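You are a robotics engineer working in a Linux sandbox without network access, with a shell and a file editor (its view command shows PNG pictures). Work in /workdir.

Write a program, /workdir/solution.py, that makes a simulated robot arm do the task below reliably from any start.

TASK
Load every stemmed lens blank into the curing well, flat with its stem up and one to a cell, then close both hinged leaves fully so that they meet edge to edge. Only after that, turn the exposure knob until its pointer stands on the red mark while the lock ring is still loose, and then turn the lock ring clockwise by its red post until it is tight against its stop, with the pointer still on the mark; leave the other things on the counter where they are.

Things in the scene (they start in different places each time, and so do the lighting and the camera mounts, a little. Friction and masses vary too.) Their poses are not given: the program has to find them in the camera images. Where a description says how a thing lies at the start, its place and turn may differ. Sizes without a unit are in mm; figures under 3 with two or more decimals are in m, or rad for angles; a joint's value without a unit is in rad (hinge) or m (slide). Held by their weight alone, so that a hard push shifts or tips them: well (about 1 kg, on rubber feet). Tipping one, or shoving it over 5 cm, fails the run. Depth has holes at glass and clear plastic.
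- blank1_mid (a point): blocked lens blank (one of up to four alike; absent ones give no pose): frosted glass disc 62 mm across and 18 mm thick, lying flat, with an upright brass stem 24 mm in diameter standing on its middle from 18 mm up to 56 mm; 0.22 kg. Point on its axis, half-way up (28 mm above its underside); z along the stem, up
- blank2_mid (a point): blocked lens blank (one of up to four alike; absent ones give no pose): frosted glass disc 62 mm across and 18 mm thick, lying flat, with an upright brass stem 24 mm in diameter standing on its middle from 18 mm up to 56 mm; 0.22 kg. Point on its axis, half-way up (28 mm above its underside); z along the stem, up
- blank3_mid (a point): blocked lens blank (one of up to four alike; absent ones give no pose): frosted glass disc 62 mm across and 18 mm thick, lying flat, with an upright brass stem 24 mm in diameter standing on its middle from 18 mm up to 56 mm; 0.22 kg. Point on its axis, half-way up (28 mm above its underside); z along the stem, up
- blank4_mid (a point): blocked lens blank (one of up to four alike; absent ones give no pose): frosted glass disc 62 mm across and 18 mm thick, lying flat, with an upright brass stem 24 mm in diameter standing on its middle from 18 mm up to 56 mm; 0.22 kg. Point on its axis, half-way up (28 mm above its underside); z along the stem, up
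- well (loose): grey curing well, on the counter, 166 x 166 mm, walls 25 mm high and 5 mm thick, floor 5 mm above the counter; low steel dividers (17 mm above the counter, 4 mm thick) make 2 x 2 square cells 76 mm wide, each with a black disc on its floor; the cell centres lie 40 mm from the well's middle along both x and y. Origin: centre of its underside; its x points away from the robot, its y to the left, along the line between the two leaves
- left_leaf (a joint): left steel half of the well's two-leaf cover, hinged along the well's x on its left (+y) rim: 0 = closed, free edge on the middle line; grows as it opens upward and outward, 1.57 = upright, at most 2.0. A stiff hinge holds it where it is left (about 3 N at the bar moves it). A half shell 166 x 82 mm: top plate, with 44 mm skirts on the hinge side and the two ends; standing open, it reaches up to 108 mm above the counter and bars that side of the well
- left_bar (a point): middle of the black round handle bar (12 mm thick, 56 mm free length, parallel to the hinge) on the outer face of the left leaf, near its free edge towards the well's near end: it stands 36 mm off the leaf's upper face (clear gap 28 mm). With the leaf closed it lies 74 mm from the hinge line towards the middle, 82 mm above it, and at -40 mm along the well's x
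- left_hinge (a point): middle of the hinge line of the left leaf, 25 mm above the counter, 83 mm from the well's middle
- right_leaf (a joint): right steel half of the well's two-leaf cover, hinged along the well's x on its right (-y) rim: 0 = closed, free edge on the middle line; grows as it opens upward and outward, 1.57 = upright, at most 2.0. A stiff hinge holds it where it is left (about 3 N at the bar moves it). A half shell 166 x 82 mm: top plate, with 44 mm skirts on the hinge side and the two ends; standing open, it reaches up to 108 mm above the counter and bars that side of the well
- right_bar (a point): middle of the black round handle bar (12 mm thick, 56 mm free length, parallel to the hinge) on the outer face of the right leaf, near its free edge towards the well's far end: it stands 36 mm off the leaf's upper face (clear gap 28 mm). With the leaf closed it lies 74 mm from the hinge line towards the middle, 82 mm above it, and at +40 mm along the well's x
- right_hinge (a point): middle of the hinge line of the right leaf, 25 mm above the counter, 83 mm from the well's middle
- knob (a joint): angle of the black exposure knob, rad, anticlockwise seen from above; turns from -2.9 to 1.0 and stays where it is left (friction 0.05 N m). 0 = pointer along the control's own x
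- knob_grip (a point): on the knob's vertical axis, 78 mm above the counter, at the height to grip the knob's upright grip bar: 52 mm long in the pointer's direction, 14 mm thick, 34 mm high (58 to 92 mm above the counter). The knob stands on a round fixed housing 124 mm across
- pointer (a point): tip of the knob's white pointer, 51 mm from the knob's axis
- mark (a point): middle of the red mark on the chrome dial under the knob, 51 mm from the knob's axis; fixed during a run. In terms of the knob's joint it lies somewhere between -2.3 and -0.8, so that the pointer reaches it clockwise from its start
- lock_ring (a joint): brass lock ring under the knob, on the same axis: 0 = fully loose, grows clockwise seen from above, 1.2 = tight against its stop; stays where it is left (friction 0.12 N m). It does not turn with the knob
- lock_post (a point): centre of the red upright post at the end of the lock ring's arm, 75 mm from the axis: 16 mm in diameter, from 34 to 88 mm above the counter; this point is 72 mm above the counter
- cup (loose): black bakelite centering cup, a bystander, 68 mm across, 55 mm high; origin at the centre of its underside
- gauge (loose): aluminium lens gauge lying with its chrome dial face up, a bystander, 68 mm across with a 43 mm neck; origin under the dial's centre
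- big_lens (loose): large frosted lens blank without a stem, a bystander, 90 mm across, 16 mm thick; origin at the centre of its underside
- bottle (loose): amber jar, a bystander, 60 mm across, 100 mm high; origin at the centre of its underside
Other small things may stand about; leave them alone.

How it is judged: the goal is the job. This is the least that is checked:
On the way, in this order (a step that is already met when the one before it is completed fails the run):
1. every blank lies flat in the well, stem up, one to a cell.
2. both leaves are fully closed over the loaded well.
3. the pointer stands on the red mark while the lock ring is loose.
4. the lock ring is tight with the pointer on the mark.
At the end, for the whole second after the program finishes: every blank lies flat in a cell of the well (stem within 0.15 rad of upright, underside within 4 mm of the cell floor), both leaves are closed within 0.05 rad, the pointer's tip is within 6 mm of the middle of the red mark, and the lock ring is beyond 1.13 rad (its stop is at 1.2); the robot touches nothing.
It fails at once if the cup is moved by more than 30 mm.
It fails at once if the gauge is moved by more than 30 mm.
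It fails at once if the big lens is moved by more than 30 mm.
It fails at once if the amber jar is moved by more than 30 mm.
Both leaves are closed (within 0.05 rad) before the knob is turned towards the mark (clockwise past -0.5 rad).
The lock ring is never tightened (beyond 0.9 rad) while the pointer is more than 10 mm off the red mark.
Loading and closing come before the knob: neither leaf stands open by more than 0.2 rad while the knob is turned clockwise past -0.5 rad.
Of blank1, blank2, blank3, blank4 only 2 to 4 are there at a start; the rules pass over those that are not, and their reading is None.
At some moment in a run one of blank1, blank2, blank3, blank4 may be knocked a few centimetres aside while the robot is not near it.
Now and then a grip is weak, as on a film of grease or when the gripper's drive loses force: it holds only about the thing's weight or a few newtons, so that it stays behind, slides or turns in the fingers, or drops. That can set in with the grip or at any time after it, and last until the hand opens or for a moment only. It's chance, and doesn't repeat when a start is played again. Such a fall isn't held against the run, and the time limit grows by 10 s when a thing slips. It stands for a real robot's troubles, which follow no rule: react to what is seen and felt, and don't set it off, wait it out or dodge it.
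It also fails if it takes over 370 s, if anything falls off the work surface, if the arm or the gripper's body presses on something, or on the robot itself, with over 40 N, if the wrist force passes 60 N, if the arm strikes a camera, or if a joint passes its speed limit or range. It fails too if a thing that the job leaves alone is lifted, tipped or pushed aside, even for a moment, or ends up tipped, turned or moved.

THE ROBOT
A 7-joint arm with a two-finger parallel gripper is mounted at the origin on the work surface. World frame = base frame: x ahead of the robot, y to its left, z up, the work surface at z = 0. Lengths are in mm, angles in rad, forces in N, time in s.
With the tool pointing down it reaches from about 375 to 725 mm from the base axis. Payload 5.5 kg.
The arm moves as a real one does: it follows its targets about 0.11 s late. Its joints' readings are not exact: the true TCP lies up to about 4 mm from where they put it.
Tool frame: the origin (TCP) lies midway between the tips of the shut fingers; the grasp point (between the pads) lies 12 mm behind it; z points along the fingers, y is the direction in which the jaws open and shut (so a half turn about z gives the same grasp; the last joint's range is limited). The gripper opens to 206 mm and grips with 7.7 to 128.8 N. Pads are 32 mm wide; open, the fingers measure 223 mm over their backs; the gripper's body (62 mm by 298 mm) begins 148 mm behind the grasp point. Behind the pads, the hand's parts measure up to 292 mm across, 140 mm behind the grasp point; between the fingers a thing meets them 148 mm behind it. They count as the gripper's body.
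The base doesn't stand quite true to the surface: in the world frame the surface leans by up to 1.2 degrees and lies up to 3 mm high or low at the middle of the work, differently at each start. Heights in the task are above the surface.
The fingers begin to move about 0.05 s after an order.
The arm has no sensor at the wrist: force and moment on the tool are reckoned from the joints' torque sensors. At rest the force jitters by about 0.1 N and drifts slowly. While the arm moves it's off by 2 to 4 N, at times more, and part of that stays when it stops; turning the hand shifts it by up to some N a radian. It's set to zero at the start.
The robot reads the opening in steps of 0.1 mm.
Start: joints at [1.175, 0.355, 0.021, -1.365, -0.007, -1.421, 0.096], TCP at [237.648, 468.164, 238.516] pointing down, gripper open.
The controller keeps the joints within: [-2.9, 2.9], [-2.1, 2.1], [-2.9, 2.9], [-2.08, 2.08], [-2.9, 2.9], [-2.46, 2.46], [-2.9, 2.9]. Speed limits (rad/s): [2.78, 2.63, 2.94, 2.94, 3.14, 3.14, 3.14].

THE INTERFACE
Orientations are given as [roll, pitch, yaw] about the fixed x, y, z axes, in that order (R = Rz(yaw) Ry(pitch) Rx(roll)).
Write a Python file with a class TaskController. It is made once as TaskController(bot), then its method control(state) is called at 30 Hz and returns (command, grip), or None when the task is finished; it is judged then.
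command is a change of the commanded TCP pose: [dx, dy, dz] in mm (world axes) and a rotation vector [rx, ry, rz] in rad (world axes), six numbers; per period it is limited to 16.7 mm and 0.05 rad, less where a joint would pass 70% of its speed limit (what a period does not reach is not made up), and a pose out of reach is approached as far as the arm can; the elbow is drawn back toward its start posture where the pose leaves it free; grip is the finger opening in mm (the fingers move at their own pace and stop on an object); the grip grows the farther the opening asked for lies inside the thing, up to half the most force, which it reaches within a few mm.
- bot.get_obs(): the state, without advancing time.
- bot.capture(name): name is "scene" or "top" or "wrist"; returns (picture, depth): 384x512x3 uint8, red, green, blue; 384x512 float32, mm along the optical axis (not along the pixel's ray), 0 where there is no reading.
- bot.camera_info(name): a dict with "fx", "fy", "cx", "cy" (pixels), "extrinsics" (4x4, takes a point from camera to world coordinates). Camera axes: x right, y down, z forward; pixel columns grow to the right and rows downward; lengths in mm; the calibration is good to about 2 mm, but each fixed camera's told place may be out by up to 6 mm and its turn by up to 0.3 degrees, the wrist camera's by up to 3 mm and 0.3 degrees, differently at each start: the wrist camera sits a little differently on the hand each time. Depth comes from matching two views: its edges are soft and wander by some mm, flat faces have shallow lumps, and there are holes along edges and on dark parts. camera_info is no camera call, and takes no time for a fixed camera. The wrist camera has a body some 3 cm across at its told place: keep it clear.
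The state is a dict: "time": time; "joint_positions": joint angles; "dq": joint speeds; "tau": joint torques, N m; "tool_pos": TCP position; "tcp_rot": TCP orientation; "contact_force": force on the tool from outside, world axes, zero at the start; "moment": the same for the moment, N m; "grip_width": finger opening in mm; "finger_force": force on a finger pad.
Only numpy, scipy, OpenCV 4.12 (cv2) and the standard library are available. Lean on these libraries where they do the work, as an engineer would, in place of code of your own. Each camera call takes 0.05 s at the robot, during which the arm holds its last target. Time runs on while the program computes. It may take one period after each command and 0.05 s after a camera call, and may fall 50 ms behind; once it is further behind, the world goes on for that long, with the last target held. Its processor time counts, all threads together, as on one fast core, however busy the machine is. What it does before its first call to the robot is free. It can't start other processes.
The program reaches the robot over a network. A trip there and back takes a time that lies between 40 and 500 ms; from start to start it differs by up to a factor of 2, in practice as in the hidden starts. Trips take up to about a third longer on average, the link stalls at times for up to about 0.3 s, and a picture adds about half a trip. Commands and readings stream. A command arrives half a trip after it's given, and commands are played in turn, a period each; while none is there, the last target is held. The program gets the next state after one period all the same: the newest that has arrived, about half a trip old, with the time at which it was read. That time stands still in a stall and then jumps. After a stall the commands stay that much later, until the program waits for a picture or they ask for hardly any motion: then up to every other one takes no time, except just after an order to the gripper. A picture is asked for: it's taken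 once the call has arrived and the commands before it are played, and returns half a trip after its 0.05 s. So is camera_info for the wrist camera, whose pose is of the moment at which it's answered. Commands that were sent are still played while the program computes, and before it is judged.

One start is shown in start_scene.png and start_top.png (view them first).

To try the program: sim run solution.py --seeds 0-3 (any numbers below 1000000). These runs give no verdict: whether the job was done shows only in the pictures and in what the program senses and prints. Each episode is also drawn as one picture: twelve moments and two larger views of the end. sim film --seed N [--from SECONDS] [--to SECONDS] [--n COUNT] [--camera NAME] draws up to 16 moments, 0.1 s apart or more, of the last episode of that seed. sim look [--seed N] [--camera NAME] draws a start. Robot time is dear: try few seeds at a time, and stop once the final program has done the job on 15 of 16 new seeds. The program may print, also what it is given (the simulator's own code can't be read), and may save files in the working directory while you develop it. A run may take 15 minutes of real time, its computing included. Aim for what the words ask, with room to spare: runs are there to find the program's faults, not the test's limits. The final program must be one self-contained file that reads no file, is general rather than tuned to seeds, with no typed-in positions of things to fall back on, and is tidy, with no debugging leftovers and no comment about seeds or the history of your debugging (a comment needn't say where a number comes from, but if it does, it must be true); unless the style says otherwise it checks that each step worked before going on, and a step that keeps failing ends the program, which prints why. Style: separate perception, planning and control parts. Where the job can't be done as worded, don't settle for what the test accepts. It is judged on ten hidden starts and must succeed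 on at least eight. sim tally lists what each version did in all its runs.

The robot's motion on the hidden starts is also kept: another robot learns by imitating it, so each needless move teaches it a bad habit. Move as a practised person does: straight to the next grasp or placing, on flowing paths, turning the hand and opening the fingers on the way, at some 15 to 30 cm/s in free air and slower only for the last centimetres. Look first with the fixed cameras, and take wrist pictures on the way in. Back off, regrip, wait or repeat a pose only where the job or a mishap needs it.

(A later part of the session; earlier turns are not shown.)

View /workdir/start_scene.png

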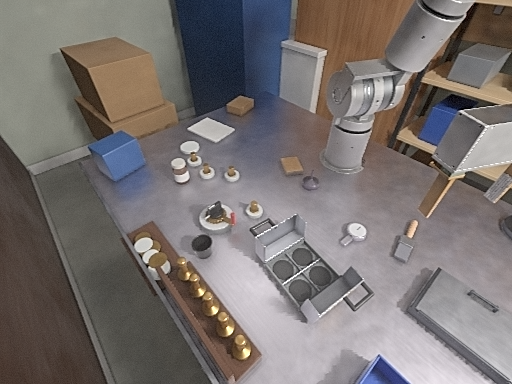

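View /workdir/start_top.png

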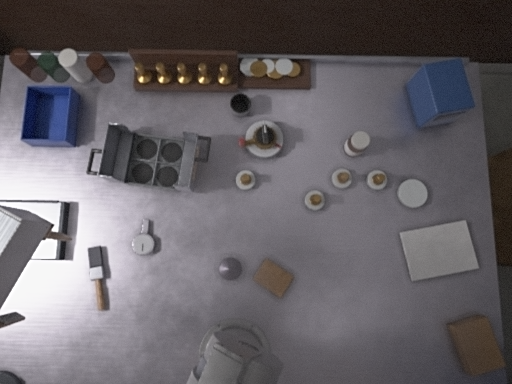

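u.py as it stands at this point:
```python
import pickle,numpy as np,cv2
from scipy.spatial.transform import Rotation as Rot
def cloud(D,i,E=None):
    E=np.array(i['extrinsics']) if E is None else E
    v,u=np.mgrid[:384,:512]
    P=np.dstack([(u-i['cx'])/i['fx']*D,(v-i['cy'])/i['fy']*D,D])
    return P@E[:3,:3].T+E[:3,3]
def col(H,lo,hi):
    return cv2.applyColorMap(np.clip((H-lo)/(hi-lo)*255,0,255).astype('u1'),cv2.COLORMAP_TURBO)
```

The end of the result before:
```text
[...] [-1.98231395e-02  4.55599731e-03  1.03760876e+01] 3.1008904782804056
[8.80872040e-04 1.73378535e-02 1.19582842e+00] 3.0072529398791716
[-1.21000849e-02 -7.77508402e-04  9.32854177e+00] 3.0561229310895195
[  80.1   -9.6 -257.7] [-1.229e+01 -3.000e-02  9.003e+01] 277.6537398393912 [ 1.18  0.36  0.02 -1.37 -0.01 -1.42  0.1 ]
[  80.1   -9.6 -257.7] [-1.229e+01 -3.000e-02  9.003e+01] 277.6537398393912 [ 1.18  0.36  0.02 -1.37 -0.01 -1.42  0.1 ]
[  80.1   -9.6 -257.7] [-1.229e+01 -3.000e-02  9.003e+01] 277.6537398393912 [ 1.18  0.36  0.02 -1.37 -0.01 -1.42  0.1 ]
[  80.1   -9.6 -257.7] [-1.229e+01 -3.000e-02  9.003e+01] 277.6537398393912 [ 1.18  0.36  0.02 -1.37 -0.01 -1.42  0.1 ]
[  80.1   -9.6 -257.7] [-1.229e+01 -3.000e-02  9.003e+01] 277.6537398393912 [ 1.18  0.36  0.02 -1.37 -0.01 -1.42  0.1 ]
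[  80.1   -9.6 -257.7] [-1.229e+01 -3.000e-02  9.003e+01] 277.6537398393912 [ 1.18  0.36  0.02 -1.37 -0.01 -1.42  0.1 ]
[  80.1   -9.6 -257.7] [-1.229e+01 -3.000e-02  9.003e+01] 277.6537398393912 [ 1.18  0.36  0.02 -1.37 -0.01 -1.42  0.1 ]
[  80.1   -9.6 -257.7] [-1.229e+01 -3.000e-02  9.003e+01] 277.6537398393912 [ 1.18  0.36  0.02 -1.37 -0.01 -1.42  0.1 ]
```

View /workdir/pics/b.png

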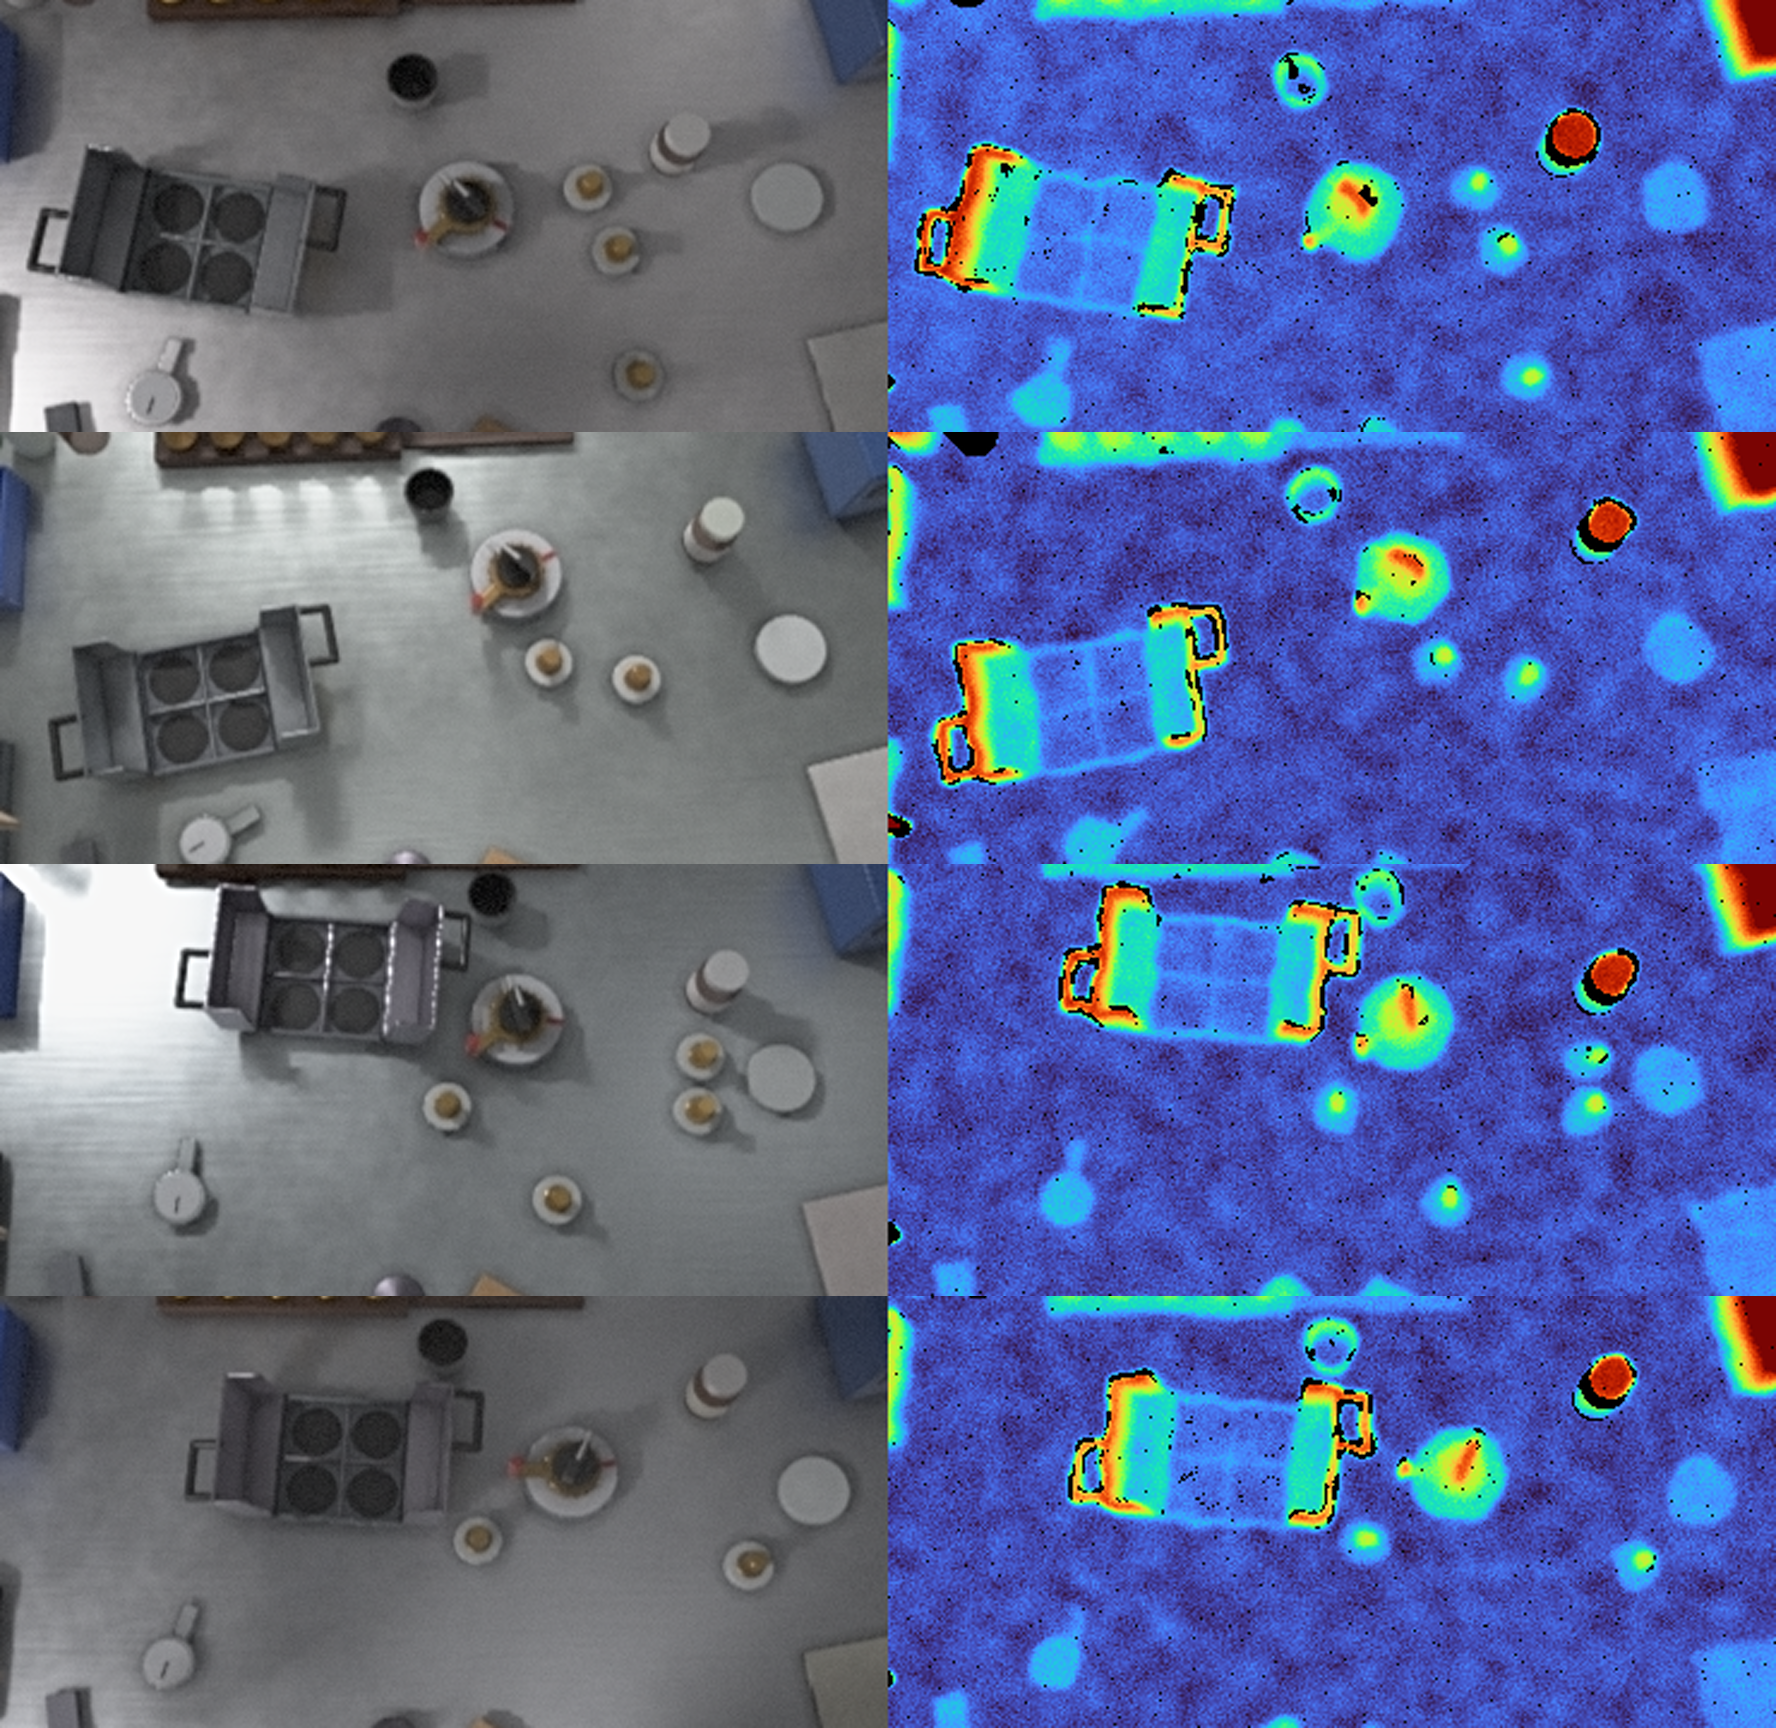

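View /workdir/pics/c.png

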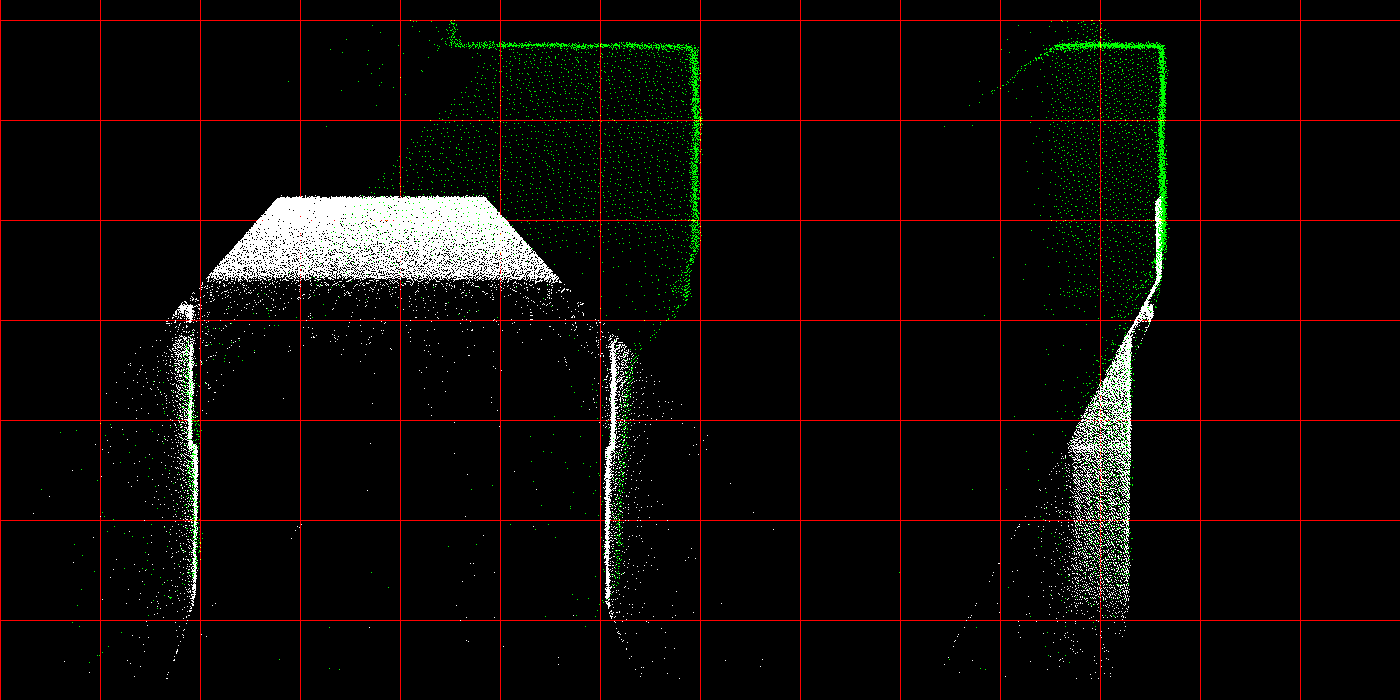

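```bash
cd /workdir; cat > probe2.py <<'E'
import numpy as np, pickle, time
from scipy.spatial.transform import Rotation as Rot
import sys; sys.path.insert(0,'/workdir')
PIX=dict(well=(143,191),knob=(254,177),b1=(317,194),b2=(326,246))
class TaskController:
    def __init__(s,bot):
        s.bot=bot; s.g=s.run(); s.log=[]; s.pics={}; s.grip=206
    def control(s,st):
        s.st=st
        c=next(s.g,None)
        s.log.append((st,None if c is None else s.p.copy(),s.grip))
        if c is None: pickle.dump((s.log,s.pics),open('/workdir/d/p2.pkl','wb'))
        return c
    def move(s,p,yaw,T,grip=None):
        if grip is not None: s.grip=grip
        n=int(T*30); p0=s.p.copy(); p1=np.r_[p,yaw]
        for k in range(1,n+1):
            u=k/n; u=u**3*(10-15*u+6*u*u); q=p0+(p1-p0)*u; d=q-s.p; s.p=q
            yield np.r_[d[:3],0,0,d[3]],s.grip
    def hold(s,n):
        for k in range(n): yield np.zeros(6),s.grip
    def pic(s,n):
        yield from s.hold(4)
        t=s.bot.get_obs()['time']
        c=s.bot.capture('wrist'); o=s.bot.get_obs(); i=s.bot.camera_info('wrist'); o2=s.bot.get_obs()
        s.pics[n]=(c,i,o); print(n,t,o['time'],s.p.round(2),o['tool_pos'].round(2),o2['tool_pos'].round(2),o['tcp_rot'].round(3),o['joint_positions'].round(2),o['contact_force'].round(1))
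    def run(s):
        i=s.bot.camera_info('top'); E=np.array(i['extrinsics']); W={}
        for k,(u,v) in PIX.items():
            r=E[:3,:3]@[(u-i['cx'])/i['fx'],(v-i['cy'])/i['fy'],1]; W[k]=(E[:3,3]+r*(15-E[2,3])/r[2])[:2]
        print(W)
        s.p=np.r_[s.st['tool_pos'],s.st['tcp_rot'][2]]
        w=W['well']
        yield from s.move([*(w-[30,0]),150],-0.15,2,50); yield from s.pic('well')
        yield from s.move([*(w+[20,-160]),150],-0.15,1); yield from s.pic('bar')
        yield from s.move([*W['knob'],125],0,1); yield from s.pic('knob')
        yield from s.move([*W['b1'],110],-0.5,1); yield from s.pic('b1')
        yield from s.move([*W['b2'],85],-0.5,1); yield from s.pic('b2')
        yield from s.move([*W['b2'],28],-0.5,1)
        for g in [26,24.5,24,23.5,23,22,21,18]:
            s.grip=g; yield from s.hold(20); print(g,s.st['grip_width'],s.st['finger_force'],s.st['contact_force'].round(1))
        s.grip=22
        yield from s.move([*W['b2'],90],-0.5,1); yield from s.pic('held')
        yield from s.move([420,-100,150],-0.15,1.5)
        yield from s.move([*(w+[-40,-30]),140],-0.15,1.5)
        yield from s.move([*(w+[-40,-30]),85],-0.15,1); yield from s.pic('over')
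        yield from s.move([*(w+[-40,-30]),140],-0.15,1)
        yield from s.move([420,-100,150],-0.15,1.5)
        yield from s.move([*W['b2'],90],-0.5,1.5)
        yield from s.move([*W['b2'],28],-0.5,1); s.grip=50; yield from s.hold(15)
        yield from s.move([*W['b2'],90],-0.5,1)
        yield from s.move([420,-60,30],-0.2,1.5,0)
        for z in np.arange(14,-12,-1.):
            yield from s.move([420,-60,z],-0.2,0.2); yield from s.hold(14)
            print(z,s.st['tool_pos'].round(2),s.st['contact_force'].round(1))
            if s.st['contact_force'][2]>22: break
        yield from s.move([420,-60,120],-0.2,1)
        yield from s.move([300,-40,120],-0.2,2); yield from s.pic('reach')
E
sim run probe2.py --seeds 0
cat > v.py <<'E'
from u import *
log,pics=pickle.load(open('d/p2.pkl','rb'))
ims=[cv2.resize(p[0][0][:290,:,::-1],None,fx=1.8,fy=1.8,interpolation=cv2.INTER_CUBIC) for p in pics.values()]
cv2.imwrite('pics/b.png',np.vstack([np.hstack(ims[i:i+2]) for i in (0,2,4,6)]))
ims=[]
for p in pics.values():
    h=col(cloud(p[0][1],p[1])[...,2],-10,120);h[p[0][1]==0]=0
    ims.append(cv2.resize(h[:290],None,fx=1.8,fy=1.8))
cv2.imwrite('pics/c.png',np.vstack([np.hstack(ims[i:i+2]) for i in (0,2,4,6)]))
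E
python3 v.py
```

View /workdir/pics/b.png

View /workdir/pics/c.png

```text
seed 0: ran (44.25 s)
  peaks (forces smoothed over 0.04 s; joint_speed as a share of its limit): {'wrist_N': 39.19, 'joint_speed': 0.31}
  printed:
    {'well': array([520.26835776, 272.9821968 ]), 'knob': array([554.82817903, -73.23164478]), 'b1': array([ 495.27357348, -266.00466656]), 'b2': array([ 335.7073938 , -283.35606592])}
    well 2.0583 2.3417 [ 4.9027e+02  2.7298e+02  1.5000e+02 -1.5000e-01] [490.74 275.6  149.15] [490.42 274.58 149.68] [-3.141e+00  1.000e-03 -1.480e-01] [ 0.71  0.54 -0.19 -1.36  0.1  -1.25  0.66] [ 3.3 -3.2 -1.5]
    bar 3.625 3.9083 [ 5.4027e+02  1.1298e+02  1.5000e+02 -1.5000e-01] [539.79 114.85 149.23] [540.16 115.   149.71] [-3.141e+00  1.000e-03 -1.460e-01] [ 0.38  0.51 -0.14 -1.41  0.07 -1.24  0.38] [ 3.2 -4.5 -1. ]
    knob 5.1917 5.475 [554.83 -73.23 125.     0.  ] [555.73 -72.65 127.05] [555.67 -72.65 126.22] [-3.141e+00 -3.000e-03  0.000e+00] [ 0.01  0.52 -0.09 -1.44  0.05 -1.18 -0.09] [ 2.6 -3.9  0.2]
    b1 6.7667 7.05 [ 495.27 -266.    110.     -0.5 ] [ 496.63 -262.62  108.31] [ 496.77 -263.11  108.73] [-3.139e+00  3.000e-03 -4.990e-01] [-0.31  0.57 -0.16 -1.43  0.1  -1.16  0.02] [ 2.7 -5.5 -1.3]
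    b2 8.3333 8.6167 [ 335.71 -283.36   85.     -0.5 ] [ 335.69 -283.48   85.72] [ 335.76 -283.54   85.72] [ 3.14  -0.    -0.499] [-0.42  0.38 -0.22 -1.82  0.1  -0.95 -0.19] [ 3.4 -5.8  0.5]
    26 26.001 0.2200232818722725 [ 2.9 -7.4  2. ]
    24.5 24.503 0.15383594669401646 [ 3.3 -6.5  0.7]
    24 24.075 1.3077055290341377 [ 2.8 -6.4 -1.2]
    23.5 23.754 9.851806908845901 [ 3.1 -6.3 -1.6]
    23 23.54 21.99392795562744 [ 3.3 -6.5 -1.7]
    22 23.112000000000002 49.65187892317772 [ 3.2 -6.3 -0.7]
    21 23.005000000000003 64.33127973228693 [ 3.5 -6.6 -0.7]
    18 23.005000000000003 64.33217279613018 [ 3.6 -6.7 -0.3]
    held 16.2417 16.5667 [ 335.71 -283.36   90.     -0.5 ] [ 335.46 -283.73   90.69] [ 336.3  -282.97   90.54] [ 3.14  -0.    -0.501] [-0.45  0.36 -0.18 -1.83  0.07 -0.96 -0.16] [ 3.4 -5.4 -3.1]
    over 20.85 21.1333 [ 4.8027e+02  2.4298e+02  8.5000e+01 -1.5000e-01] [479.47 242.55  85.17] [479.35 242.5   84.96] [ 3.14e+00  1.00e-03 -1.50e-01] [ 0.5   0.48  0.08 -1.62 -0.04 -1.05  0.74] [ 3.7 -3.8 -1.5]
    14.0 [422.54 -59.9   14.64] [ 3.5 -3.4 -1. ]
    13.0 [418.86 -59.62  13.05] [ 4.5 -4.4  0. ]
    12.0 [420.8  -59.6   13.41] [ 4.2 -4.6  0.1]
    11.0 [420.38 -59.65  11.44] [ 4.5 -4.5  0.5]
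    10.0 [420.49 -59.67  10.47] [ 4.1 -4.8  0.7]
    9.0 [420.06 -59.64   9.27] [ 4.2 -4.6  1.2]
    8.0 [420.48 -59.69   8.43] [ 4.  -4.4  1. ]
    7.0 [420.48 -59.68   7.42] [ 4.3 -4.6  1.2]
    6.0 [420.61 -59.69   6.47] [ 4.3 -4.4  0.7]
    5.0 [420.83 -59.7    5.54] [ 3.9 -4.5  0.8]
    4.0 [419.88 -59.66   4.25] [ 3.6 -4.3  0.6]
    3.0 [420.25 -59.67   3.36] [ 3.5 -4.5  0.7]
    2.0 [420.07 -59.76   2.31] [ 3.5 -4.7  0.8]
    1.0 [420.43 -59.53   1.36] [ 3.8 -4.3  5.4]
    0.0 [420.36 -59.66   1.23] [ 2.1  0.3 33.1]
    reach 42.425 42.7083 [ 3.0e+02 -4.0e+01  1.2e+02 -2.0e-01] [300.32 -39.27 120.68] [300.08 -39.17 120.35] [-3.142e+00 -1.000e-03 -1.970e-01] [ 0.49  0.1  -0.47 -2.07  0.06 -0.98  0.19] [ 4.9 -5.4 -0.5]
seed 0 drawn, picture: /workdir/pics/film_9_0.png
1 run
```

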